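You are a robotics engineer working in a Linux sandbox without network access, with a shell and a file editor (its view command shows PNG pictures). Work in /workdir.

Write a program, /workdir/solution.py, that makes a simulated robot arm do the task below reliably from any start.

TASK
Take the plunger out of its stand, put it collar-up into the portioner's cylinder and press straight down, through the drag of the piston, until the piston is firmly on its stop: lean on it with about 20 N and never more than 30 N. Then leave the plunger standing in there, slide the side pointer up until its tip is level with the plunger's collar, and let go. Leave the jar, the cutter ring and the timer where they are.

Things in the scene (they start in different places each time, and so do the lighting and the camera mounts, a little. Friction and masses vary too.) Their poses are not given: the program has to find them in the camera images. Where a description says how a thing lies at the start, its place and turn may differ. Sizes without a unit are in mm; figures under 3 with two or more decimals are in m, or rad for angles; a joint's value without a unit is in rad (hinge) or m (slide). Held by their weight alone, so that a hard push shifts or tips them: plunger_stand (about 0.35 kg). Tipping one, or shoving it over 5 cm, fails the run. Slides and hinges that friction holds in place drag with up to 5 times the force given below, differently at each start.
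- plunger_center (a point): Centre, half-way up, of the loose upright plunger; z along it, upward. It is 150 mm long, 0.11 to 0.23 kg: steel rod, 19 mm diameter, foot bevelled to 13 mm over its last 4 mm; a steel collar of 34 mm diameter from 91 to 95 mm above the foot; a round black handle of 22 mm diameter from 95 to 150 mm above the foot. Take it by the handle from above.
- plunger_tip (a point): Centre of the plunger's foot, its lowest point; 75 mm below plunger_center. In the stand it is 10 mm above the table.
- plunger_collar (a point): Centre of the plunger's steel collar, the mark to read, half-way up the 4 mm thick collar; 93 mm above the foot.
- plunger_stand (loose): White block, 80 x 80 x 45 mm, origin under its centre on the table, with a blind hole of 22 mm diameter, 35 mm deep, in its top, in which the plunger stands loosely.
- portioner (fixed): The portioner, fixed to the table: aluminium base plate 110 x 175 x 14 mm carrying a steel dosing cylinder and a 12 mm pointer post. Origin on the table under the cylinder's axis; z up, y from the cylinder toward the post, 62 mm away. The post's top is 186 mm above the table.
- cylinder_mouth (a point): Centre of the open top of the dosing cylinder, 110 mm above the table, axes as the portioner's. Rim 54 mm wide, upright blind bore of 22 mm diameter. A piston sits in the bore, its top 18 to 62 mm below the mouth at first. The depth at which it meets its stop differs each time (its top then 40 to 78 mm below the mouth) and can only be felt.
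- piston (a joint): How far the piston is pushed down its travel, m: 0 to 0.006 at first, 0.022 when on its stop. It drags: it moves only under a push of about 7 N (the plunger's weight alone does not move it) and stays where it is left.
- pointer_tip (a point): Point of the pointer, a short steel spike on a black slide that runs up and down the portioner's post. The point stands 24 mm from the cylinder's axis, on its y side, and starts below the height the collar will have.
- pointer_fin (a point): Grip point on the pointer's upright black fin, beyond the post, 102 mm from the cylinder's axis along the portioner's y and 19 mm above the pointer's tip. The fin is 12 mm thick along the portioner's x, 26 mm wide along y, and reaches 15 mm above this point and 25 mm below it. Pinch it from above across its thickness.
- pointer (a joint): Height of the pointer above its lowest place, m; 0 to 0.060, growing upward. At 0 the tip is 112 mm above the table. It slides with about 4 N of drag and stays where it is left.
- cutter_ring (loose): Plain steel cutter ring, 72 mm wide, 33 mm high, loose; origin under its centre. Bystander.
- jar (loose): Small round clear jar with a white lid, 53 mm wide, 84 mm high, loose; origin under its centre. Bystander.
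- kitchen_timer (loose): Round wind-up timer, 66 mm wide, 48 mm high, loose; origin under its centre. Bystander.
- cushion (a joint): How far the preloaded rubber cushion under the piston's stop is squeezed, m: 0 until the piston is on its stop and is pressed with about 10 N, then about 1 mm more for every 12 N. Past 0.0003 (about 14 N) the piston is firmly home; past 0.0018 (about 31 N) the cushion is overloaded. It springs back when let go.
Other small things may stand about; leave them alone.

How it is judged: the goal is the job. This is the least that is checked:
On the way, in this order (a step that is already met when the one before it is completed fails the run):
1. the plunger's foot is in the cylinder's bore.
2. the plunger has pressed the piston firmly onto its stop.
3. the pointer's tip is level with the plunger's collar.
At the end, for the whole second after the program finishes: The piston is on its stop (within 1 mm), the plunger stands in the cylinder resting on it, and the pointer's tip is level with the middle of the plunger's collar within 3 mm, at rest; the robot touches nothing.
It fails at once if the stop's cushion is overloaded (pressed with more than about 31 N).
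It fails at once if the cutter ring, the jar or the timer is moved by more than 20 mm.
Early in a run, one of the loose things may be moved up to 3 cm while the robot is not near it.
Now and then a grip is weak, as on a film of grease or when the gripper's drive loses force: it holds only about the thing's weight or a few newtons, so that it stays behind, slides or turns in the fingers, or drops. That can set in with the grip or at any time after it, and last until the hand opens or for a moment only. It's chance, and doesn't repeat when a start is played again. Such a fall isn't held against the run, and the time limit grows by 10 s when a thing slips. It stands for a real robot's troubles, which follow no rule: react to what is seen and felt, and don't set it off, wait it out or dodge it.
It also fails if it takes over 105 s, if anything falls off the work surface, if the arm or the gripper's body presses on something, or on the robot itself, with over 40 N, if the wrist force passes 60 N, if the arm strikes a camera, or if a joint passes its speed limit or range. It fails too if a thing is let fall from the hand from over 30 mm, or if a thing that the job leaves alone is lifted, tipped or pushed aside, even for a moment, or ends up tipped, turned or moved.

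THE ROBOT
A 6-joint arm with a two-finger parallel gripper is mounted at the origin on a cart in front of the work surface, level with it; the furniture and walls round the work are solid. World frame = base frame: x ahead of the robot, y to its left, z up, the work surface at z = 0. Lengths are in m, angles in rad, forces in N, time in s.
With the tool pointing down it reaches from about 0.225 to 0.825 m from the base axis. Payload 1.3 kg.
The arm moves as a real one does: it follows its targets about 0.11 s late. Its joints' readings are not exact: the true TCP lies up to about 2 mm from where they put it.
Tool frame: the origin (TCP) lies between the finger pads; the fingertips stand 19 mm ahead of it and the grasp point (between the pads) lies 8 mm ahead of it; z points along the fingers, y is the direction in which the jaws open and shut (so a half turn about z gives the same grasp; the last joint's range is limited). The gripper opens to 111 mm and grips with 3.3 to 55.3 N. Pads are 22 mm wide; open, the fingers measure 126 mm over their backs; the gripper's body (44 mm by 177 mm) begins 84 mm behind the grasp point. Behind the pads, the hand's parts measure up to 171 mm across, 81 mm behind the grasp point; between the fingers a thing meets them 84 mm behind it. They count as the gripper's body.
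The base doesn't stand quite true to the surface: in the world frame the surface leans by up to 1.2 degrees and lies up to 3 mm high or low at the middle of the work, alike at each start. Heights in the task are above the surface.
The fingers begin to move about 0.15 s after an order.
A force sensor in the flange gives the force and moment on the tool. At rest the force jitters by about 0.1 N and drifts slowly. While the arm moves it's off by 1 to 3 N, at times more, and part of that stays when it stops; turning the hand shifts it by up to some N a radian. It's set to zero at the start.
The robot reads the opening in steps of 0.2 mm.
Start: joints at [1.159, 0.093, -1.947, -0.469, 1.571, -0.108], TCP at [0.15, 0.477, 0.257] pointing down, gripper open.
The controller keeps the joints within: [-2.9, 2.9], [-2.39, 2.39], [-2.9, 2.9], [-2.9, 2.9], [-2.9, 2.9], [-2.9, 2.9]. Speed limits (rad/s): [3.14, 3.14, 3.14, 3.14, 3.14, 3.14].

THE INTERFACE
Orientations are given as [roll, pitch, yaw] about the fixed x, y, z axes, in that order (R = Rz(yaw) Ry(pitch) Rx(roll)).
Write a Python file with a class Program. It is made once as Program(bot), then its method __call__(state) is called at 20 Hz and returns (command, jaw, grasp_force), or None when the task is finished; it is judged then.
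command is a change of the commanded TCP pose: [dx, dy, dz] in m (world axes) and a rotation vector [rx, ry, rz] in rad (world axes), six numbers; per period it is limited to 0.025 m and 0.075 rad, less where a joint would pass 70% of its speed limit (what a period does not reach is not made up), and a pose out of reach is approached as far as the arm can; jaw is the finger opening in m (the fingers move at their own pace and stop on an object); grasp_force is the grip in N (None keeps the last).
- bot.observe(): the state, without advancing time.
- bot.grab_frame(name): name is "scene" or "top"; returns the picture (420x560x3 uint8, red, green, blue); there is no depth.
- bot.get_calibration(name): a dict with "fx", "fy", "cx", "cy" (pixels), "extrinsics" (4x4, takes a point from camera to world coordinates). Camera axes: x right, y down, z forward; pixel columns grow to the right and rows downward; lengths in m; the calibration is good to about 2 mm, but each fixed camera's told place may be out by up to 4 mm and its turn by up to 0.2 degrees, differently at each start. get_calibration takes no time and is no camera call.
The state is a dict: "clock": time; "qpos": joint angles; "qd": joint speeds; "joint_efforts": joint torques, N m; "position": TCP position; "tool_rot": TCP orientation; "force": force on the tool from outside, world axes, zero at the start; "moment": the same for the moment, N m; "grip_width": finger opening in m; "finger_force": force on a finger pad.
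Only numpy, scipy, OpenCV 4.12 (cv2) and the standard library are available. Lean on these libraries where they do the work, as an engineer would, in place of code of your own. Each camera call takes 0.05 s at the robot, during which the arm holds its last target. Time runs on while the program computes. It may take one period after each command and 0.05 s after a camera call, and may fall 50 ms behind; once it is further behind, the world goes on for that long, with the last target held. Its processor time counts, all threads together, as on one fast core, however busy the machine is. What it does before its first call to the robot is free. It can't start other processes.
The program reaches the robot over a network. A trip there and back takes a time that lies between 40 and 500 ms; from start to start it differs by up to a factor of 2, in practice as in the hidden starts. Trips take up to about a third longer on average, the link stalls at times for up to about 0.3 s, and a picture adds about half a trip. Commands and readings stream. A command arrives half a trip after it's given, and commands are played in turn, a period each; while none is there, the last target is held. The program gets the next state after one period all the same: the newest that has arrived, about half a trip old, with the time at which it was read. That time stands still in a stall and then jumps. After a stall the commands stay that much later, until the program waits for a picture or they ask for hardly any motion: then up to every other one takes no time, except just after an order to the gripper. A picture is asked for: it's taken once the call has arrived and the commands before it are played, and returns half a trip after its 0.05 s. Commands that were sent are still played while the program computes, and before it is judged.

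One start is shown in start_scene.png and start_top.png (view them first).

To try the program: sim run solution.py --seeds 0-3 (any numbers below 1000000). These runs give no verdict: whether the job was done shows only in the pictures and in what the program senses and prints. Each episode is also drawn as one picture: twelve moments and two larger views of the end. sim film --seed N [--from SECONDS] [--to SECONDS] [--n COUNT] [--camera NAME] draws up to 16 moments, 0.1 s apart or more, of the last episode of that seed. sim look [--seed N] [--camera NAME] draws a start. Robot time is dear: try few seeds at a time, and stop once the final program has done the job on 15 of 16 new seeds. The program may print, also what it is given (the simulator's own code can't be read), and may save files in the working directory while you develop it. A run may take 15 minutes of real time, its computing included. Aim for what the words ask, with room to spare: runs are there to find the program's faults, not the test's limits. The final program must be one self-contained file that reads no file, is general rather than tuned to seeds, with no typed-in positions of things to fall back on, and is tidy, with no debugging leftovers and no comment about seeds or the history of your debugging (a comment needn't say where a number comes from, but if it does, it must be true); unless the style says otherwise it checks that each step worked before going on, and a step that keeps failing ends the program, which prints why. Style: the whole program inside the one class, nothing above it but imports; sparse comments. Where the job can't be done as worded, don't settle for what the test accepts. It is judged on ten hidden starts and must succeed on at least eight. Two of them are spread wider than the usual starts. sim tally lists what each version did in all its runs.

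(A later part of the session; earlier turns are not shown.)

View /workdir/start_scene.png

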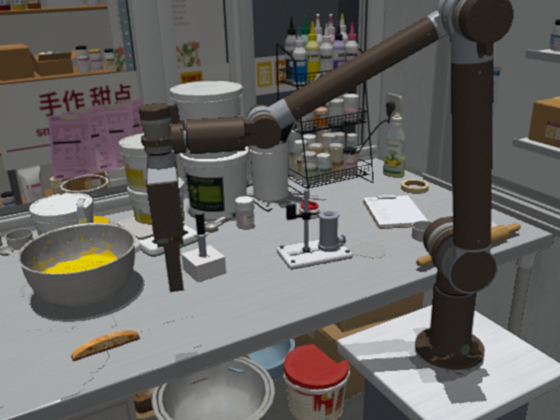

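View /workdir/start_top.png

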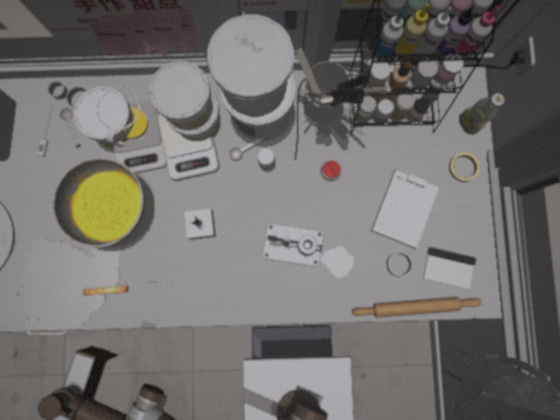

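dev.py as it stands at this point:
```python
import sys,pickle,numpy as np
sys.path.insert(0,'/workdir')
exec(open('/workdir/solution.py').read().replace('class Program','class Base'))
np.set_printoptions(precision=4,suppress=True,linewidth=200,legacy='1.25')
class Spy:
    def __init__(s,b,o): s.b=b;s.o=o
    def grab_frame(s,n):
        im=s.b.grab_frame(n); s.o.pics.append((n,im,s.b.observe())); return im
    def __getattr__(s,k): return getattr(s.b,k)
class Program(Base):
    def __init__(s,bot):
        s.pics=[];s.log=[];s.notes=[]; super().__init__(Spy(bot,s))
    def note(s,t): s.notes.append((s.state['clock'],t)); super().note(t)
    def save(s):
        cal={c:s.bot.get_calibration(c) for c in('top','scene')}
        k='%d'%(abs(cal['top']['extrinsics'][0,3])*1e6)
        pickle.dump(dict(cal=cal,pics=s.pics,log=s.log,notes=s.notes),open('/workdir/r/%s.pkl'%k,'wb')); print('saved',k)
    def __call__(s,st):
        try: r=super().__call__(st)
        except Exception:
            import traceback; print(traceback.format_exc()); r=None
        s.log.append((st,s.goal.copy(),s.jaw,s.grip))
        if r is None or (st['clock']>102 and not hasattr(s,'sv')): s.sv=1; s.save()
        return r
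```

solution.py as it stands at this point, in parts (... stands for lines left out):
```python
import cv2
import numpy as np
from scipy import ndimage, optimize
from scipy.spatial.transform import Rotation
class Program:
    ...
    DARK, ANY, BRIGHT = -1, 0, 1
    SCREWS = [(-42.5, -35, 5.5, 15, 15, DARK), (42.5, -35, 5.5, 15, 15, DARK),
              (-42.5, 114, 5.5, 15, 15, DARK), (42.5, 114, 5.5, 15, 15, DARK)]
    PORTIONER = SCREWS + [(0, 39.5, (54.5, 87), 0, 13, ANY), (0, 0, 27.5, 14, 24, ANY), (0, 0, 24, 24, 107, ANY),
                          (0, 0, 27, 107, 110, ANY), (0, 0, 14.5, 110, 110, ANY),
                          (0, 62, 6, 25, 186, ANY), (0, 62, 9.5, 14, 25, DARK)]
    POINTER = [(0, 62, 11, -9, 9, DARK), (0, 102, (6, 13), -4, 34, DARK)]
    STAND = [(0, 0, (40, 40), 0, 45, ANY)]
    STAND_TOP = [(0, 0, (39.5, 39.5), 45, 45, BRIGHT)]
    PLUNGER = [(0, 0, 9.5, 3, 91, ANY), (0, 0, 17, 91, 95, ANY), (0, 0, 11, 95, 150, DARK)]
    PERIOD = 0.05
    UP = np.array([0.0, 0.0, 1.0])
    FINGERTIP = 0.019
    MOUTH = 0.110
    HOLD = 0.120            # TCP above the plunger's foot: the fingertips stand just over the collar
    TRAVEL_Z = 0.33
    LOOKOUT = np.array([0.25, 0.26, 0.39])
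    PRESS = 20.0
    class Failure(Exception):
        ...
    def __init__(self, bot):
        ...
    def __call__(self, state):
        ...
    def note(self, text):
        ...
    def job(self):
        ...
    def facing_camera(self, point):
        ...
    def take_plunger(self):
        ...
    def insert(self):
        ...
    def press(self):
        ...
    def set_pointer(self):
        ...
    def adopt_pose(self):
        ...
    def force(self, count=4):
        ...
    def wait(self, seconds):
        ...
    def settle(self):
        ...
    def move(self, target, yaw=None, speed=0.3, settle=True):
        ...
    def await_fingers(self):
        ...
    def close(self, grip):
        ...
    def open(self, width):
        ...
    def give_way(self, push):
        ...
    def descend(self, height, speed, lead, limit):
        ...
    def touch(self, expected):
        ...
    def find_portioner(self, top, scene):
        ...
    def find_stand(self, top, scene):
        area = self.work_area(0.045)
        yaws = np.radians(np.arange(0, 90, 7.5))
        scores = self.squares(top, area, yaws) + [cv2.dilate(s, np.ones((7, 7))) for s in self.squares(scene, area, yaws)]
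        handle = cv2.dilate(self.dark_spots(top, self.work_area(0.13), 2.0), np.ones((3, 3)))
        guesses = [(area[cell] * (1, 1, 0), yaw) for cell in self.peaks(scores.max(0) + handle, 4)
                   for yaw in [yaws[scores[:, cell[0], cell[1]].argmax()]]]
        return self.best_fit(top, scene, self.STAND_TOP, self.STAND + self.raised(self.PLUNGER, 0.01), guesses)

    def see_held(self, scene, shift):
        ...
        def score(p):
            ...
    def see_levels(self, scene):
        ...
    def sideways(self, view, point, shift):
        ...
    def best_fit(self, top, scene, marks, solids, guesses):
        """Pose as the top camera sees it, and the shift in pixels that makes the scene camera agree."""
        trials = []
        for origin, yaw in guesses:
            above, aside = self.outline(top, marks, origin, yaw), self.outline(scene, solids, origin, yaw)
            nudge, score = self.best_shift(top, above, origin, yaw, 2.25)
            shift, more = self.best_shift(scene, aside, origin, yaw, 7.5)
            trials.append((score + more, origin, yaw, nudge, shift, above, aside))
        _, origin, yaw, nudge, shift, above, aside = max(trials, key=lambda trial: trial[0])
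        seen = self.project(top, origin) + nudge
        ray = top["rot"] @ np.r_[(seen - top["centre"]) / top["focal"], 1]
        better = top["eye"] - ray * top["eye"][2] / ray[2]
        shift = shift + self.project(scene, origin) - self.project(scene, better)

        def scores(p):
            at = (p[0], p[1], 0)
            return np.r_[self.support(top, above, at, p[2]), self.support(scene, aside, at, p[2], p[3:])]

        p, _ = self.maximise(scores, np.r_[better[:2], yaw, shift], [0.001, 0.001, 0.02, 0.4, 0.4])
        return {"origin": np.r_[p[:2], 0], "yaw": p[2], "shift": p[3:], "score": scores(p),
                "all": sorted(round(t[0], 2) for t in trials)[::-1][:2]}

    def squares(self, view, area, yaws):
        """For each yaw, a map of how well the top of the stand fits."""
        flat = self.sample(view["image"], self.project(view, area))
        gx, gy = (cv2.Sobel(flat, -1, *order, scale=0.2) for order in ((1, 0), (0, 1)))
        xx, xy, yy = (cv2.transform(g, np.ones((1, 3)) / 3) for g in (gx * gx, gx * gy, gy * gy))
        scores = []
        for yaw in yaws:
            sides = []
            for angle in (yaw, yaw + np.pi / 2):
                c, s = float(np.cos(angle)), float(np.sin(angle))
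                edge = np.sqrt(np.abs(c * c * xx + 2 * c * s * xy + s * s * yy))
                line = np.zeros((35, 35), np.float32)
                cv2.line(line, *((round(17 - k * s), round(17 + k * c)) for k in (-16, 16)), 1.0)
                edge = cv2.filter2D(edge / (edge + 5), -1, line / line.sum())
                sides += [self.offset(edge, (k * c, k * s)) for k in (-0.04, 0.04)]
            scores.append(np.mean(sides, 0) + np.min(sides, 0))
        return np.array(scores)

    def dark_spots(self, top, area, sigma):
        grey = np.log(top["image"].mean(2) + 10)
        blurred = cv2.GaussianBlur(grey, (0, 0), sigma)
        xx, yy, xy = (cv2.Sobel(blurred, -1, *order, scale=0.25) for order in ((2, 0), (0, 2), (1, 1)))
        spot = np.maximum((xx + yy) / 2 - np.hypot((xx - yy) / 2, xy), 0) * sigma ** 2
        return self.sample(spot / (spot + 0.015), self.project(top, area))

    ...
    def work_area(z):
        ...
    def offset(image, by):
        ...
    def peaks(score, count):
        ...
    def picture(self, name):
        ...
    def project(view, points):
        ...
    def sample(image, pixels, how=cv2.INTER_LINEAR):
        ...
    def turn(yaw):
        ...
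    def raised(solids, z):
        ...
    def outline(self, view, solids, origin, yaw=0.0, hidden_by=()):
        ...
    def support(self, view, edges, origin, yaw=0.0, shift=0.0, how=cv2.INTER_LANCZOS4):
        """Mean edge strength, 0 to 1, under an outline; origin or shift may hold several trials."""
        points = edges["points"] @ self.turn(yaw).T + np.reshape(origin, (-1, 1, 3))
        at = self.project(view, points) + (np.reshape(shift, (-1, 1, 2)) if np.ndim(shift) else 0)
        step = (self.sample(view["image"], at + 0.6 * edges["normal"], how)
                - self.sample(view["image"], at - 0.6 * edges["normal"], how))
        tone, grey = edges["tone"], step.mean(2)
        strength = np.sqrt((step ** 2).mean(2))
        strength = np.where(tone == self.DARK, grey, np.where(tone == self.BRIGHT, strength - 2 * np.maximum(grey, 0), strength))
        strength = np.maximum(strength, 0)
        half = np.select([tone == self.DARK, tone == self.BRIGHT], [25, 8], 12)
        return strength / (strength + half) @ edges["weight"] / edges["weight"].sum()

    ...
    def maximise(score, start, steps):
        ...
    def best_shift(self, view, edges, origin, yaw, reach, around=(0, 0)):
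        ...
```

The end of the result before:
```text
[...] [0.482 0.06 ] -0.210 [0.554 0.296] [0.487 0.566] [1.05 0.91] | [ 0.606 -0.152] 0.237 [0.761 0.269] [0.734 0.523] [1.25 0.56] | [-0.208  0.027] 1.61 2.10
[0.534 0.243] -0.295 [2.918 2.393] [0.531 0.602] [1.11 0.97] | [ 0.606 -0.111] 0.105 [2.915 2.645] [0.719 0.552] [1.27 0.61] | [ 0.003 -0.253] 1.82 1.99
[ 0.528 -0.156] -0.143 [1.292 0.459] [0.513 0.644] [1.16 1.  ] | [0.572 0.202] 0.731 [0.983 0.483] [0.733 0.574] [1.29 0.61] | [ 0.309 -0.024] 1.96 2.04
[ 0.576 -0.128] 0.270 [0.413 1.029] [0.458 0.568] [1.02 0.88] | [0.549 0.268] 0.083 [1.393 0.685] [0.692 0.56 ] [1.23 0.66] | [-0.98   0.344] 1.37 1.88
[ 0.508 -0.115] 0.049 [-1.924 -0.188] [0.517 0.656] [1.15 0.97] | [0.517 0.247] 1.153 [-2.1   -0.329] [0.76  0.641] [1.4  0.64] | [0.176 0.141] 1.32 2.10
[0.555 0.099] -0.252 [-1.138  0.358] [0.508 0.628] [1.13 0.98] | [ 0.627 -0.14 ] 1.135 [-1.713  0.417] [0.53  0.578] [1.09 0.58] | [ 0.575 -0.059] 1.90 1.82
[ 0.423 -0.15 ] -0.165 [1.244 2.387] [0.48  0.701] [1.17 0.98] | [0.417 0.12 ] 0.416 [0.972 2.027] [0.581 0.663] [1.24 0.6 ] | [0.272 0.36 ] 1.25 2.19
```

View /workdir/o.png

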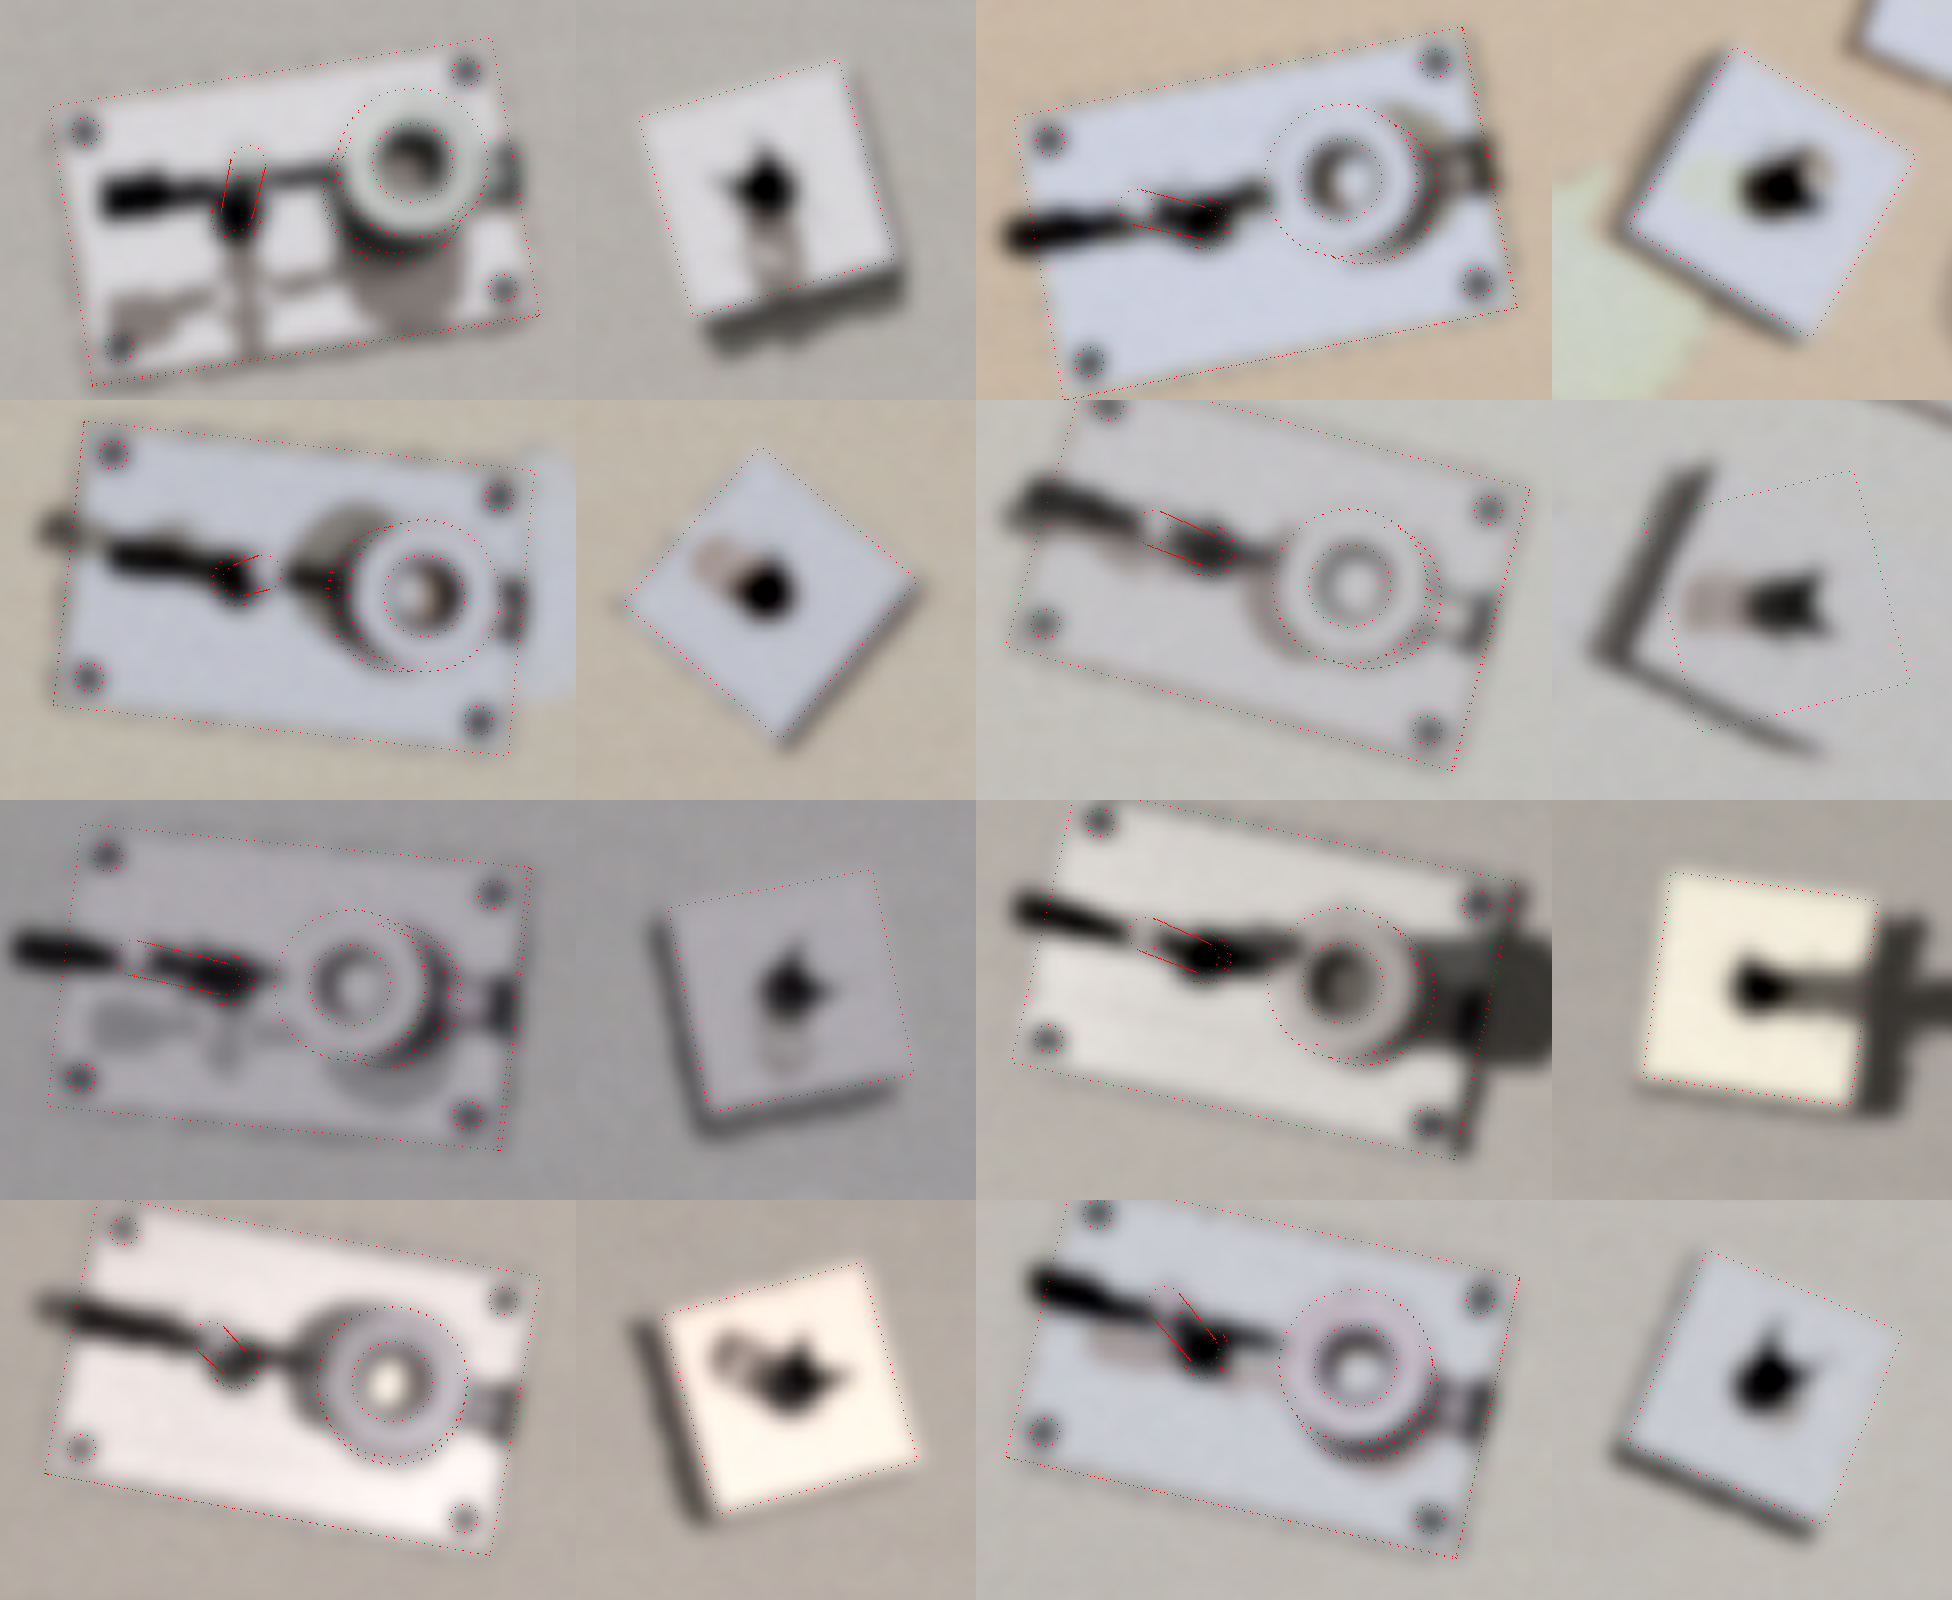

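```bash
cd /workdir; python3 - <<'E'
s=open('solution.py').read()
a=s.index('    def squares'); b=s.index('    def dark_spots')
s=s[:a]+'''    def squares(self, view, area, yaws):
        """For each yaw, a map of how well the bright top of the stand fits."""
        flat = self.sample(view["image"].mean(2), self.project(view, area))
        gx, gy = (cv2.Sobel(flat, -1, *order, scale=0.2) for order in ((1, 0), (0, 1)))
        scores = np.zeros((len(yaws), *flat.shape), np.float32)
        for score, yaw in zip(scores, yaws):
            for angle in yaw + np.arange(4) * np.pi / 2:
                c, s = float(np.cos(angle)), float(np.sin(angle))
                edge = -c * gx - s * gy
                line = np.zeros((35, 35), np.float32)
                cv2.line(line, *((round(17 - k * s), round(17 + k * c)) for k in (-16, 16)), 1.0)
                edge = cv2.filter2D(np.maximum(edge, -0.3 * edge) / (np.abs(edge) + 5), -1, line / line.sum())
                score += self.offset(edge, (0.04 * c, 0.04 * s)) / 4
        return scores

'''+s[b:]
s=s.replace('''        guesses = [(area[cell] * (1, 1, 0), yaw) for cell in self.peaks(scores.max(0) + handle, 4)
                   for yaw in [yaws[scores[:, cell[0], cell[1]].argmax()]]]
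''','''        guesses = [(area[cell] * (1, 1, 0), yaws[scores[:, cell[0], cell[1]].argmax()])
                   for cell in self.peaks(scores.max(0) + 0.6 * handle, 5)]
''')
s=s.replace('"all": sorted(round(t[0], 2) for t in trials)[::-1][:2]','"all": [round(t[0], 2) for t in trials]')
s=s.replace("strength = np.sqrt((step ** 2).mean(2))","strength = np.sqrt(step ** 2 @ third)").replace('tone, grey = edges["tone"], step.mean(2)','third = np.full(3, 1 / 3, np.float32)\n        tone, grey = edges["tone"], step @ third')
open('solution.py','w').write(s)
E
export OMP_NUM_THREADS=1;  python3 -m cProfile -s tottime tv2.py | head -34
```

```bash
cd /workdir; sim run dev.py --seeds 0-1
```

```text
[ 0.574 -0.047] 0.165 [1.424 1.998] [0.495 0.661] [1.15 1.   0.61 0.59 0.61 0.64] | [0.558 0.223] 0.289 [1.375 1.737] [0.634 0.587] [1.22 0.7  0.53 0.69 0.61] | [0.049 0.261] 2.27 3.45
[0.47  0.189] 0.172 [-0.925 -1.528] [0.522 0.648] [1.17 0.98 0.5  0.48 0.52 0.53] | [ 0.467 -0.201] 0.994 [-1.266 -1.168] [0.635 0.627] [1.24 0.54 0.46 0.65 0.48] | [ 0.34 -0.36] 1.88 3.48
[0.475 0.282] 0.159 [-0.002 -0.446] [0.483 0.542] [1.01 0.84 0.49 0.46 0.54 0.54] | [ 0.579 -0.038] 0.206 [-0.639  0.473] [0.754 0.498] [1.22 0.67 0.48 0.58 0.49] | [ 0.637 -0.919] 1.59 3.80
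[ 0.423 -0.085] -0.129 [-1.606 -0.1  ] [0.501 0.709] [1.2  1.   0.51 0.53 0.51 0.45] | [0.551 0.17 ] 0.846 [-1.976  0.366] [0.492 0.627] [1.09 0.53 0.47 0.62 0.54] | [ 0.369 -0.466] 1.95 3.74
[0.574 0.211] -0.275 [-0.978  1.096] [0.467 0.465] [0.93 0.84 0.69 0.67 0.66 0.65] | [ 0.399 -0.154] 1.049 [-1.096  0.346] [0.722 0.513] [1.24 0.63 0.53 0.69 0.53] | [0.118 0.75 ] 1.45 3.56
[0.459 0.133] -0.275 [2.726 1.099] [0.456 0.659] [1.11 0.95 0.65 0.6  0.66 0.59] | [ 0.421 -0.237] 1.126 [2.238 1.891] [0.406 0.629] [1.   0.59 0.54 0.49 0.46] | [ 0.488 -0.792] 1.92 3.35
[ 0.419 -0.101] -0.195 [ 1.677 -0.368] [0.51  0.695] [1.19 0.98 0.55 0.62 0.52 0.54] | [0.424 0.111] 1.268 [ 1.89  -0.421] [0.568 0.654] [1.21 0.54 0.43 0.6  0.52] | [-0.213  0.053] 1.77 3.39
[0.471 0.248] -0.074 [-1.595 -0.527] [0.447 0.61 ] [1.06 0.91 0.55 0.5  0.66 0.58] | [ 0.56  -0.131] 0.225 [-1.22   0.359] [0.498 0.578] [1.07 0.57 0.51 0.55 0.54] | [-0.376 -0.886] 2.54 3.55
[0.478 0.156] -0.244 [-0.404  3.111] [0.491 0.574] [1.06 0.9  0.56 0.58 0.46 0.49] | [ 0.573 -0.047] 1.410 [-0.239  3.011] [0.725 0.525] [1.24 0.77 0.67 0.56 0.67] | [-0.165  0.1  ] 1.74 3.26
[0.482 0.06 ] -0.210 [0.554 0.296] [0.487 0.566] [1.05 0.91 0.44 0.49 0.41 0.45] | [ 0.606 -0.153] 0.240 [0.62  0.276] [0.735 0.523] [1.25 0.43 0.46 0.51 0.56] | [-0.066  0.02 ] 2.34 3.54
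[0.534 0.243] -0.295 [2.918 2.393] [0.531 0.602] [1.11 0.97 0.58 0.54 0.54 0.5 ] | [ 0.606 -0.111] 0.105 [2.896 2.654] [0.72  0.552] [1.27 0.59 0.51 0.51 0.64] | [ 0.023 -0.262] 1.47 3.43
[ 0.528 -0.156] -0.143 [1.292 0.459] [0.513 0.644] [1.16 1.   0.37 0.38 0.49 0.48] | [0.572 0.202] 0.731 [0.983 0.483] [0.733 0.574] [1.29 0.65 0.61 0.47 0.58] | [ 0.309 -0.024] 1.44 3.39
[ 0.576 -0.128] 0.270 [0.413 1.029] [0.458 0.568] [1.02 0.88 0.53 0.57 0.53 0.57] | [0.548 0.267] 0.074 [0.958 0.631] [0.692 0.561] [1.21 0.55 0.57 0.55 0.5 ] | [-0.544  0.398] 1.23 3.17
[ 0.508 -0.115] 0.049 [-1.924 -0.188] [0.517 0.656] [1.15 0.97 0.51 0.56 0.6  0.65] | [0.517 0.247] 1.153 [-2.1   -0.329] [0.76  0.641] [1.4  0.74 0.5  0.5  0.59] | [0.176 0.141] 1.44 3.45
[0.555 0.099] -0.252 [-1.138  0.358] [0.508 0.628] [1.13 0.98 0.56 0.61 0.57 0.54] | [ 0.627 -0.139] 1.135 [-1.641  0.397] [0.528 0.578] [1.09 0.45 0.52 0.6  0.54] | [ 0.503 -0.039] 1.69 3.38
[ 0.423 -0.15 ] -0.165 [1.244 2.387] [0.48  0.701] [1.17 0.98 0.62 0.58 0.59 0.56] | [0.417 0.12 ] 0.416 [0.972 2.027] [0.581 0.663] [1.24 0.49 0.36 0.6  0.66] | [0.272 0.36 ] 1.54 3.74
         2849586 function calls (2830638 primitive calls) in 78.113 seconds

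   Ordered by: internal time

   ncalls  tottime  percall  cumtime  percall filename:lineno(function)
     1536   46.252    0.030   46.252    0.030 {filter2D}
   144520    9.990    0.000    9.990    0.000 {built-in method numpy.array}
    16318    4.708    0.000    8.676    0.001 solution.py:457(support)
     7296    3.605    0.000    3.605    0.000 {warpAffine}
      352    2.723    0.008    3.743    0.011 solution.py:422(outline)
    32700    2.140    0.000    2.140    0.000 {remap}
       32    1.341    0.042   49.389    1.543 solution.py:357(squares)
    17534    0.839    0.000    0.839    0.000 solution.py:404(project)
    47581    0.663    0.000    0.663    0.000 {method 'reduce' of 'numpy.ufunc' objects}
     1440    0.639    0.000    3.283    0.002 {built-in method builtins.sum}
    16318    0.310    0.000    0.654    0.000 _function_base_impl.py:804(select)
    35276    0.278    0.000    0.278    0.000 {method 'astype' of 'numpy.ndarray' objects}
      384    0.266    0.001    5.365    0.014 _optimize.py:700(_minimize_neldermead)
```

```text
seed 0: stopped at 105.01 s: out of time (105.01 s, 3.12 s of it while the program computed)
  peaks (forces smoothed over 0.04 s; joint_speed as a share of its limit): {'wrist_N': 9.95, 'joint_speed': 0.29}
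  printed:
      2.5 s  stand {'origin': array([ 0.6058, -0.1106,  0.    ]), 'yaw': 0.10549840816476636, 'shift': array([2.9136, 2.7453]), 'score': array([0.7226, 0.5497]), 'all': [1.27, 0.59, 0.5, 0.5, 0.64]}
     10.6 s  recheck [2.8418 2.7219] 0.541921193467693
     13.4 s  light 0.021816000000000002 [-0.2578 -0.3582 -0.159 ]
     14.1 s  firm 0.02121 [-0.7943 -0.2796  1.1307]
     15.4 s  lifted 0.02121 [-1.0571 -0.1447 -2.1687]
     15.4 s  (array([-0.0003, -0.0004,  0.0065]), 0.007113372565514975, 0.5517148058712175)
     19.8 s  held [0.0001 0.0002 0.0019] 0.0027682756058527666 0.5486785274316518
     21.7 s  held [ 0.0001  0.0004 -0.001 ] 0.02153553632821999 0.5078965491338533
     27.2 s  mouth False -0.008171715592780404 [-0.0366 -0.3782  0.039 ]
     32.7 s  piston -0.059502727034933534 [-0.4915 -0.7163  2.7916]
    saved 431402
seed 1: stopped at 105.01 s: out of time (105.01 s, 3.15 s of it while the program computed)
  peaks (forces smoothed over 0.04 s; joint_speed as a share of its limit): {'wrist_N': 10.01, 'joint_speed': 0.29}
  printed:
      2.5 s  stand {'origin': array([0.5486, 0.2675, 0.    ]), 'yaw': 0.07623274772244772, 'shift': array([1.0852, 0.6988]), 'score': array([0.6936, 0.5616]), 'all': [1.21, 0.48, 0.56, 0.56, 0.5]}
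     10.1 s  recheck [1.0227 0.4937] 0.5684246338220088
     13.1 s  light 0.021816000000000002 [0.237  0.0753 0.1558]
     13.7 s  firm 0.02121 [-0.3905 -0.2097  1.0573]
     15.0 s  lifted 0.02121 [-0.9269 -0.2934 -1.6226]
     15.0 s  (array([0.0006, 0.0017, 0.0041]), -0.0017336712897692292, 0.6074974846151778)
     19.7 s  held [-0.0004 -0.0005  0.0001] -0.008503765121690555 0.5065471632892884
     21.6 s  held [0.0007 0.001  0.0033] -0.005365557113132815 0.5150775189527567
     27.0 s  mouth False -0.00851630940803641 [-0.1796 -0.2175  0.0424]
     29.7 s  piston -0.033740295348565014 [-0.9115  0.3257  4.2555]
    saved 433632
seed 0 drawn, picture: /workdir/pics/film_21_0.png
seed 1 drawn, picture: /workdir/pics/film_21_1.png
2 run
```

```bash
cd /workdir; cat > lg.py <<'E'
import pickle,sys,numpy as np
np.set_printoptions(precision=2,suppress=True,linewidth=200)
d=pickle.load(open('r/%s.pkl'%sys.argv[1],'rb'))
a,b,n=float(sys.argv[2]),float(sys.argv[3]),int(sys.argv[4])
for i,(s,g,j,f) in enumerate(d['log']):
    if a<s['clock']<b and i%n==0: print('%.2f'%s['clock'],s['position']*1e3,(g-s['position'])*1e3,s['force'],s['moment'],'%.1f %.1f'%(s['grip_width']*1e3,s['finger_force']))
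E
python3 lg.py 431402 30 42 6; python3 lg.py 433632 28 38 6
cat > pc.py <<'E'
import pickle,sys,numpy as np,cv2
from solution import Program
rows=[]
for k in sys.argv[1:]:
    d=pickle.load(open('r/%s.pkl'%k,'rb')); c=d['cal']['scene'];E=c['extrinsics']; r=[]
    for n,im,s in d['pics']:
        if n!='scene' or np.linalg.norm(s['position'][:2]-(.25,.26))<.03: continue
        q=(s['position']-(0,0,.06)-E[:3,3])@E[:3,:3]; u,v=c['fx']*q[0]/q[2]+c['cx'],c['fy']*q[1]/q[2]+c['cy']
        r.append(cv2.putText(cv2.warpAffine(im,np.array([[3,0,135-3*u],[0,3,200-3*v]]),(270,400),flags=cv2.INTER_CUBIC),'%.1f'%s['clock'],(3,15),0,.5,(255,255,0)))
    rows+= [np.hstack((r[i:i+7]+[r[0]*0]*7)[:7]) for i in range(0,len(r),7)]
cv2.imwrite('o.png',np.vstack(rows)[...,::-1])
E
python3 pc.py 431402 433632
```

View /workdir/o.png

```text
30.15 [532.01 240.9  195.6 ] [ 0.05 -0.29 -6.  ] [ 5.32 -8.66 -1.15] [-0.3  -0.18 -0.09] 21.2 40.0
30.54 [532.06 240.92 192.13] [-0.   -0.31 -5.53] [ 5.74 -8.67 -1.2 ] [-0.29 -0.2  -0.09] 21.2 40.0
30.83 [532.08 240.93 189.44] [-0.02 -0.32 -6.  ] [ 5.86 -8.35 -1.07] [-0.3  -0.19 -0.09] 21.2 40.0
31.13 [532.03 240.89 185.95] [ 0.03 -0.28 -6.  ] [ 5.47 -8.75 -1.25] [-0.29 -0.17 -0.1 ] 21.2 40.0
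31.42 [532.   240.9  182.79] [ 0.06 -0.29 -6.  ] [ 5.65 -8.67 -1.47] [-0.32 -0.19 -0.1 ] 21.2 40.0
31.74 [532.02 240.9  179.31] [ 0.04 -0.28 -6.  ] [ 5.41 -8.23 -1.22] [-0.3  -0.19 -0.08] 21.2 40.0
32.04 [532.22 240.41 175.85] [-0.16  0.2  -3.94] [ 5.75 -8.18 -1.45] [-0.3  -0.18 -0.09] 21.2 40.0
32.34 [532.17 240.39 173.4 ] [-0.11  0.23 -5.09] [ 5.5  -8.61 -1.65] [-0.3  -0.16 -0.08] 21.2 40.0
32.63 [532.73 240.53 171.45] [-0.67  0.08 -6.  ] [ 5.52 -9.26  0.4 ] [-0.36 -0.07 -0.09] 21.2 40.0
32.92 [534.61 240.45 171.33] [-2.57  0.16 -5.93] [ 2.96 -9.42  8.04] [-0.54  0.51 -0.09] 21.2 40.0
33.23 [535.05 240.37 171.2 ] [-3.08  0.21 -5.8 ] [ 2.47 -9.49  9.87] [-0.59  0.7  -0.1 ] 21.2 40.0
33.53 [535.05 240.35 171.19] [-3.15  0.2  -5.79] [ 2.43 -9.5   9.78] [-0.59  0.69 -0.08] 21.2 40.0
33.84 [535.02 240.35 171.17] [-3.19  0.18 -5.76] [ 2.54 -9.54  9.71] [-0.6   0.68 -0.09] 21.2 40.0
34.12 [535.02 240.33 171.17] [-3.26  0.17 -5.77] [ 2.47 -9.5   9.96] [-0.6   0.67 -0.07] 21.2 40.0
34.44 [535.02 240.34 171.16] [-3.32  0.14 -5.76] [ 2.53 -9.52 10.03] [-0.59  0.67 -0.09] 21.2 40.0
34.73 [534.98 240.34 171.14] [-3.36  0.11 -5.74] [ 2.49 -9.57 10.12] [-0.58  0.65 -0.08] 21.2 40.0
35.03 [534.97 240.33 171.11] [-3.41  0.1  -5.7 ] [ 2.51 -9.36 10.01] [-0.57  0.65 -0.11] 21.2 40.0
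35.34 [534.91 240.34 171.06] [-3.42  0.07 -5.65] [ 2.66 -9.45 10.23] [-0.57  0.64 -0.09] 21.2 40.0
35.64 [534.88 240.35 171.  ] [-3.44  0.04 -5.6 ] [ 2.95 -9.52 10.16] [-0.57  0.62 -0.11] 21.2 40.0
35.94 [534.82 240.34 170.95] [-3.45  0.02 -5.55] [ 2.61 -9.64 10.  ] [-0.56  0.62 -0.08] 21.2 40.0
36.24 [534.81 240.32 170.91] [-3.49  0.01 -5.51] [ 2.72 -9.55 10.23] [-0.57  0.61 -0.09] 21.2 40.0
36.52 [534.76 240.33 170.86] [-3.5  -0.02 -5.45] [ 2.78 -9.39 10.11] [-0.55  0.58 -0.08] 21.2 40.0
36.84 [534.72 240.34 170.82] [-3.51 -0.05 -5.42] [ 2.78 -9.45 10.03] [-0.56  0.59 -0.1 ] 21.2 40.0
37.13 [534.67 240.33 170.78] [-3.52 -0.06 -5.37] [ 2.92 -9.36  9.97] [-0.54  0.57 -0.11] 21.2 40.0
37.44 [534.64 240.33 170.74] [-3.54 -0.08 -5.34] [ 2.87 -9.37 10.15] [-0.54  0.53 -0.1 ] 21.2 40.0
37.73 [534.61 240.33 170.7 ] [-3.56 -0.09 -5.3 ] [ 2.85 -9.34 10.15] [-0.55  0.55 -0.1 ] 21.2 40.0
38.03 [534.58 240.33 170.66] [-3.58 -0.12 -5.26] [ 3.1  -9.31  9.96] [-0.53  0.53 -0.09] 21.2 40.0
38.33 [534.55 240.34 170.64] [-3.6  -0.14 -5.24] [ 3.36 -9.44  9.89] [-0.54  0.52 -0.09] 21.2 40.0
38.62 [534.53 240.32 170.58] [-3.61 -0.15 -5.18] [ 3.18 -9.65  9.98] [-0.53  0.52 -0.08] 21.2 40.0
38.94 [534.51 240.31 170.59] [-3.64 -0.16 -5.18] [ 3.45 -9.22  9.85] [-0.53  0.5  -0.09] 21.2 40.0
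39.22 [534.47 240.32 170.55] [-3.63 -0.18 -5.15] [ 3.08 -9.25 10.07] [-0.52  0.49 -0.1 ] 21.2 40.0
39.53 [534.47 240.32 170.53] [-3.66 -0.19 -5.13] [ 3.29 -9.37  9.99] [-0.53  0.48 -0.11] 21.2 40.0
39.84 [534.42 240.33 170.48] [-3.64 -0.22 -5.08] [ 3.32 -9.16 10.03] [-0.53  0.46 -0.09] 21.2 40.0
40.13 [534.41 240.33 170.48] [-3.67 -0.24 -5.08] [ 3.43 -9.15  9.86] [-0.49  0.46 -0.09] 21.2 40.0
40.43 [534.39 240.32 170.44] [-3.68 -0.23 -5.04] [ 3.34 -9.28 10.17] [-0.51  0.46 -0.1 ] 21.2 40.0
40.73 [534.37 240.34 170.41] [-3.69 -0.26 -5.01] [ 3.35 -9.26 10.16] [-0.53  0.44 -0.1 ] 21.2 40.0
41.03 [534.37 240.3  170.4 ] [-3.72 -0.23 -5.  ] [ 3.23 -9.08 10.1 ] [-0.52  0.44 -0.09] 21.2 40.0
41.33 [534.35 240.34 170.39] [-3.73 -0.28 -5.01] [ 3.5  -9.04 10.23] [-0.5   0.44 -0.1 ] 21.2 40.0
41.64 [534.31 240.32 170.34] [-3.72 -0.28 -5.  ] [ 3.4  -9.1  10.16] [-0.53  0.45 -0.09] 21.2 40.0
41.93 [534.3  240.32 170.33] [-3.74 -0.28 -5.  ] [ 3.37 -9.   10.09] [-0.49  0.43 -0.08] 21.2 40.0
28.12 [ 575.7  -130.05  208.65] [-0.19  0.11 -5.76] [-6.97  2.44 -0.91] [ 0.01  0.04 -0.07] 21.2 39.9
28.43 [ 575.68 -130.05  205.31] [-0.17  0.11 -5.69] [-7.39  1.87 -0.98] [-0.01  0.06 -0.08] 21.2 39.9
28.73 [ 575.7  -130.01  201.75] [-0.19  0.07 -5.73] [-7.59  2.44 -1.18] [ 0.    0.06 -0.07] 21.2 39.9
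29.02 [ 575.73 -129.98  198.44] [-0.22  0.04 -5.8 ] [-6.99  2.75 -0.96] [ 0.01  0.05 -0.07] 21.2 39.9
29.32 [ 575.7  -129.99  195.01] [-0.19  0.06 -5.96] [-7.44  2.36 -1.03] [ 0.    0.07 -0.07] 21.2 39.9
29.62 [ 576.84 -130.39  193.78] [-1.33  0.45 -6.  ] [-8.37  2.74  3.78] [ 0.09  0.37 -0.07] 21.2 39.9
29.88 [ 578.07 -130.75  193.67] [-2.59  0.82 -5.9 ] [-9.84  3.32  8.58] [ 0.22  0.75 -0.08] 21.2 39.9
30.22 [ 578.33 -130.26  193.64] [-2.89  0.34 -5.86] [-9.56  3.21  8.36] [ 0.19  0.64 -0.07] 21.2 39.9
30.52 [ 578.39 -129.76  193.66] [-2.98 -0.15 -5.88] [-9.1   3.17  8.03] [ 0.17  0.58 -0.09] 21.2 39.9
30.82 [ 578.42 -129.67  193.68] [-3.03 -0.23 -5.9 ] [-9.02  3.39  8.05] [ 0.13  0.58 -0.08] 21.2 39.9
31.12 [ 578.41 -129.68  193.68] [-3.05 -0.21 -5.91] [-9.15  3.19  8.16] [ 0.15  0.57 -0.07] 21.2 39.9
31.40 [ 578.4  -129.68  193.66] [-3.06 -0.2  -5.89] [-9.2   3.17  8.21] [ 0.16  0.57 -0.08] 21.2 39.9
31.72 [ 578.4  -129.68  193.64] [-3.07 -0.2  -5.87] [-9.22  3.06  8.23] [ 0.16  0.57 -0.07] 21.2 39.9
32.02 [ 578.4  -129.67  193.64] [-3.1  -0.2  -5.86] [-9.16  3.28  8.15] [ 0.13  0.57 -0.08] 21.2 39.9
32.29 [ 578.38 -129.67  193.64] [-3.11 -0.18 -5.87] [-9.18  3.12  8.49] [ 0.15  0.58 -0.07] 21.2 39.9
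32.62 [ 578.4  -129.68  193.66] [-3.15 -0.17 -5.88] [-9.29  3.21  8.39] [ 0.15  0.58 -0.08] 21.2 39.9
32.91 [ 578.38 -129.68  193.62] [-3.16 -0.16 -5.84] [-9.23  3.2   8.49] [ 0.14  0.57 -0.06] 21.2 39.9
33.23 [ 578.38 -129.67  193.63] [-3.19 -0.16 -5.86] [-9.39  3.09  8.66] [ 0.15  0.56 -0.08] 21.2 39.9
33.52 [ 578.36 -129.69  193.61] [-3.2  -0.13 -5.83] [-9.2   3.17  8.54] [ 0.13  0.58 -0.08] 21.2 39.9
33.82 [ 578.36 -129.67  193.6 ] [-3.22 -0.15 -5.82] [-9.2   3.23  8.63] [ 0.15  0.57 -0.08] 21.2 39.9
34.12 [ 578.36 -129.67  193.63] [-3.26 -0.13 -5.85] [-9.43  3.3   8.71] [ 0.15  0.58 -0.09] 21.2 39.9
34.41 [ 578.35 -129.66  193.6 ] [-3.28 -0.13 -5.82] [-9.48  3.22  8.76] [ 0.14  0.58 -0.09] 21.2 39.9
34.73 [ 578.35 -129.66  193.59] [-3.31 -0.12 -5.81] [-9.28  3.05  8.78] [ 0.13  0.56 -0.08] 21.2 39.9
35.02 [ 578.35 -129.67  193.61] [-3.33 -0.11 -5.83] [-9.31  3.09  8.91] [ 0.14  0.56 -0.08] 21.2 39.9
35.33 [ 578.35 -129.65  193.59] [-3.36 -0.12 -5.81] [-9.35  3.09  8.9 ] [ 0.14  0.57 -0.08] 21.2 39.9
35.62 [ 578.33 -129.66  193.56] [-3.37 -0.1  -5.79] [-9.35  3.09  9.07] [ 0.15  0.56 -0.08] 21.2 39.9
35.92 [ 578.33 -129.66  193.57] [-3.4  -0.09 -5.79] [-9.36  3.1   8.93] [ 0.16  0.55 -0.08] 21.2 39.9
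36.23 [ 578.32 -129.66  193.55] [-3.42 -0.08 -5.77] [-9.38  3.08  8.92] [ 0.14  0.56 -0.08] 21.2 39.9
36.51 [ 578.33 -129.63  193.59] [-3.46 -0.1  -5.82] [-9.4   3.07  9.17] [ 0.15  0.57 -0.08] 21.2 39.9
36.82 [ 578.33 -129.67  193.59] [-3.49 -0.05 -5.81] [-9.27  3.13  9.02] [ 0.14  0.55 -0.08] 21.2 39.9
37.12 [ 578.33 -129.66  193.59] [-3.52 -0.05 -5.81] [-9.49  3.17  9.18] [ 0.13  0.57 -0.09] 21.2 39.9
37.42 [ 578.3  -129.64  193.55] [-3.53 -0.06 -5.77] [-9.3   3.27  9.21] [ 0.14  0.55 -0.07] 21.2 39.9
37.72 [ 578.31 -129.64  193.56] [-3.56 -0.05 -5.79] [-9.2   3.24  9.17] [ 0.15  0.55 -0.08] 21.2 39.9
```

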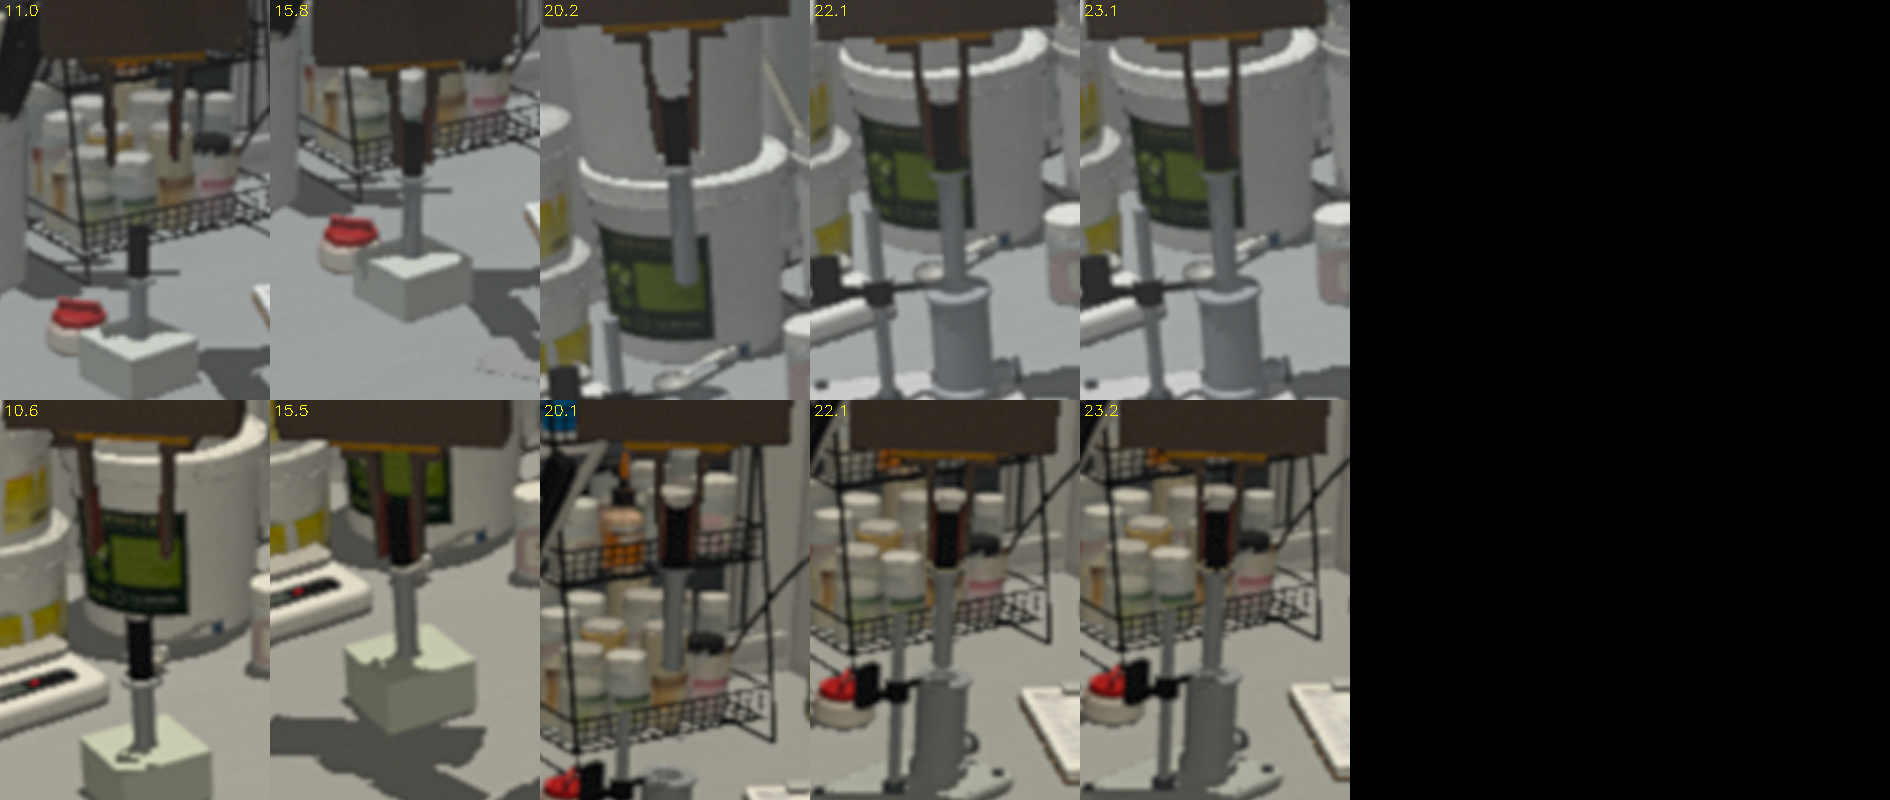

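```bash
cd /workdir; python3 - <<'E'
import pickle,numpy as np
from scipy.spatial.transform import Rotation as R
np.set_printoptions(precision=2,suppress=True,linewidth=220)
for k,t0,ts in(('431402',31.5,(32.3,32.6,32.8,33,33.5,36,42,60,100)),('433632',28.8,(29.3,29.5,29.7,30,31,37,60,100))):
    L=pickle.load(open('r/%s.pkl'%k,'rb'))['log']; T=np.array([l[0]['clock'] for l in L])
    b=L[np.searchsorted(T,t0)][0]; print(b['qpos'],b['tool_rot'])
    for t in ts:
        s,g,*_=L[np.searchsorted(T,t)]
        print(t,(s['position']-b['position'])*1e3,(g-s['position'])*1e3,1e3*(R.from_euler('xyz',s['tool_rot'])*R.from_euler('xyz',b['tool_rot']).inv()).as_rotvec(),s['force']-b['force'],s['moment']-b['moment'],1e3*(s['qpos']-b['qpos']),s['joint_efforts']-b['joint_efforts'])
E
```

```text
[ 0.33  0.38 -1.83 -0.64  1.57  0.69] [-3.14 -0.   -0.36]
32.3 [ 0.16 -0.5  -8.05] [-0.11  0.23 -5.09] [-0.28  0.15 -0.84] [-0.13 -0.15 -0.46] [0.   0.02 0.01] [ -0.82  12.23 -10.58 -22.59  -0.22   0.01] [ 0.82 -0.19 -0.01 -0.04  0.06 -0.  ]
32.6 [  0.72  -0.36 -10.01] [-0.67  0.08 -6.  ] [ 0.28 -2.21 -0.82] [-0.11 -0.8   1.6 ] [-0.05  0.11  0.01] [ -0.82  16.06 -13.3  -31.54  -0.46  -0.  ] [ 1.13  0.62 -0.69  0.22  0.1   0.  ]
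32.8 [  2.    -0.47 -10.13] [-1.96  0.2  -5.92] [-0.65 -8.35 -0.74] [-2.28 -0.78  7.76] [-0.22  0.59 -0.01] [ -0.71  17.75 -14.37 -39.8   -3.35   0.01] [ 1.34  3.32 -2.01  0.7   0.14  0.01]
33 [  2.99  -0.52 -10.22] [-2.98  0.23 -5.83] [ -0.94 -12.77   0.45] [-3.24 -1.12 10.68] [-0.28  0.85 -0.01] [ -0.74  19.1  -15.05 -45.91  -5.05  -1.23] [ 1.35  4.52 -2.63  0.89  0.13  0.01]
33.5 [  3.04  -0.53 -10.27] [-3.15  0.2  -5.79] [ -1.02 -13.34   0.59] [-3.2  -1.04 10.98] [-0.29  0.87  0.01] [ -0.7   19.2  -15.38 -46.86  -5.31  -1.33] [ 1.34  4.35 -2.67  0.91  0.13  0.01]
36 [  2.8   -0.54 -10.52] [-3.45  0.   -5.54] [ -0.64 -13.52   0.61] [-3.01 -1.19 11.53] [-0.26  0.79  0.01] [ -0.68  19.09 -16.69 -48.36  -5.01  -1.34] [ 1.33  2.96 -2.91  1.08  0.12  0.02]
42 [  2.28  -0.57 -11.14] [-3.73 -0.28 -5.  ] [  0.11 -13.23   0.51] [-2.18 -0.59 11.23] [-0.19  0.6  -0.  ] [ -0.73  19.1  -19.05 -50.69  -4.2   -1.27] [ 1.28  1.02 -3.17  1.3   0.13 -0.01]
60 [  1.93  -0.59 -11.6 ] [-4.13 -0.55 -5.05] [  0.79 -13.72   0.5 ] [-1.81 -0.5  11.02] [-0.16  0.5   0.  ] [ -0.74  19.07 -21.26 -53.55  -3.73  -1.28] [ 1.25  0.14 -3.77  1.3   0.13 -0.01]
100 [  1.65  -0.63 -11.98] [-4.13 -0.62 -5.04] [  1.3  -14.05   0.44] [-1.5  -0.33 11.08] [-0.14  0.41  0.  ] [ -0.77  19.03 -23.04 -55.78  -3.35  -1.24] [ 1.25  0.12 -3.48  1.51  0.13 -0.01]
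[-0.31  0.37 -1.78 -0.58  1.57  0.29] [-3.14 -0.   -0.61]
29.3 [-0.03  0.03 -5.76] [-0.19  0.06 -5.96] [0.01 0.11 0.08] [-0.24 -0.08  0.09] [-0.02 -0.   -0.01] [  0.04   7.9   -8.39 -16.19  -0.03  -0.04] [ 0.11 -0.11 -0.   -0.02 -0.05  0.06]
29.5 [ 0.55 -0.18 -6.93] [-0.77  0.26 -6.  ] [-0.98 -2.55  0.02] [-0.75  0.28  2.81] [ 0.04  0.18 -0.01] [  0.06  10.23 -10.57 -23.53  -0.15   0.03] [ 0.15  0.95 -0.66  0.23 -0.07  0.08]
29.7 [ 1.66 -0.54 -7.03] [-1.89  0.63 -5.97] [-2.85 -7.87  0.06] [-2.05  0.65  8.  ] [ 0.14  0.55 -0.01] [  0.1   11.7  -11.91 -31.97  -0.29   0.04] [ 0.18  3.43 -2.12  0.74 -0.07  0.12]
30 [ 2.5  -0.61 -7.15] [-2.77  0.7  -5.85] [ -5.72 -11.17   0.97] [-2.58  0.45  9.77] [ 0.2   0.64 -0.01] [  1.02  12.88 -12.84 -38.12  -2.     0.04] [ 0.17  4.26 -2.64  0.96 -0.06  0.12]
31 [ 2.68  0.35 -7.11] [-3.04 -0.22 -5.88] [-13.1   -9.48   5.15] [-2.07  0.8   9.09] [ 0.12  0.51 -0.02] [  5.28  12.94 -13.01 -38.98  -9.57   0.05] [ 0.18  3.96 -2.72  1.08 -0.07  0.11]
37 [ 2.6   0.39 -7.22] [-3.51 -0.09 -5.77] [-13.3  -10.09   5.18] [-2.    0.69 10.59] [ 0.12  0.48 -0.03] [  5.31  12.78 -14.03 -40.48  -9.58   0.06] [ 0.18  2.59 -3.07  1.26 -0.06  0.11]
60 [ 2.32  0.47 -7.56] [-4.29  0.13 -5.43] [-13.48 -10.87   5.14] [-1.58  0.32 11.34] [ 0.06  0.34 -0.01] [  5.27  12.53 -16.1  -43.11  -9.51   0.04] [ 0.13 -0.12 -3.75  1.51 -0.06  0.11]
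100 [ 2.22  0.5  -7.73] [-4.36  0.14 -5.27] [-13.51 -10.98   5.14] [-1.3   0.24 11.08] [ 0.07  0.27 -0.03] [  5.27  12.53 -16.77 -43.89  -9.5    0.04] [ 0.11 -0.54 -3.64  1.66 -0.06  0.09]
```

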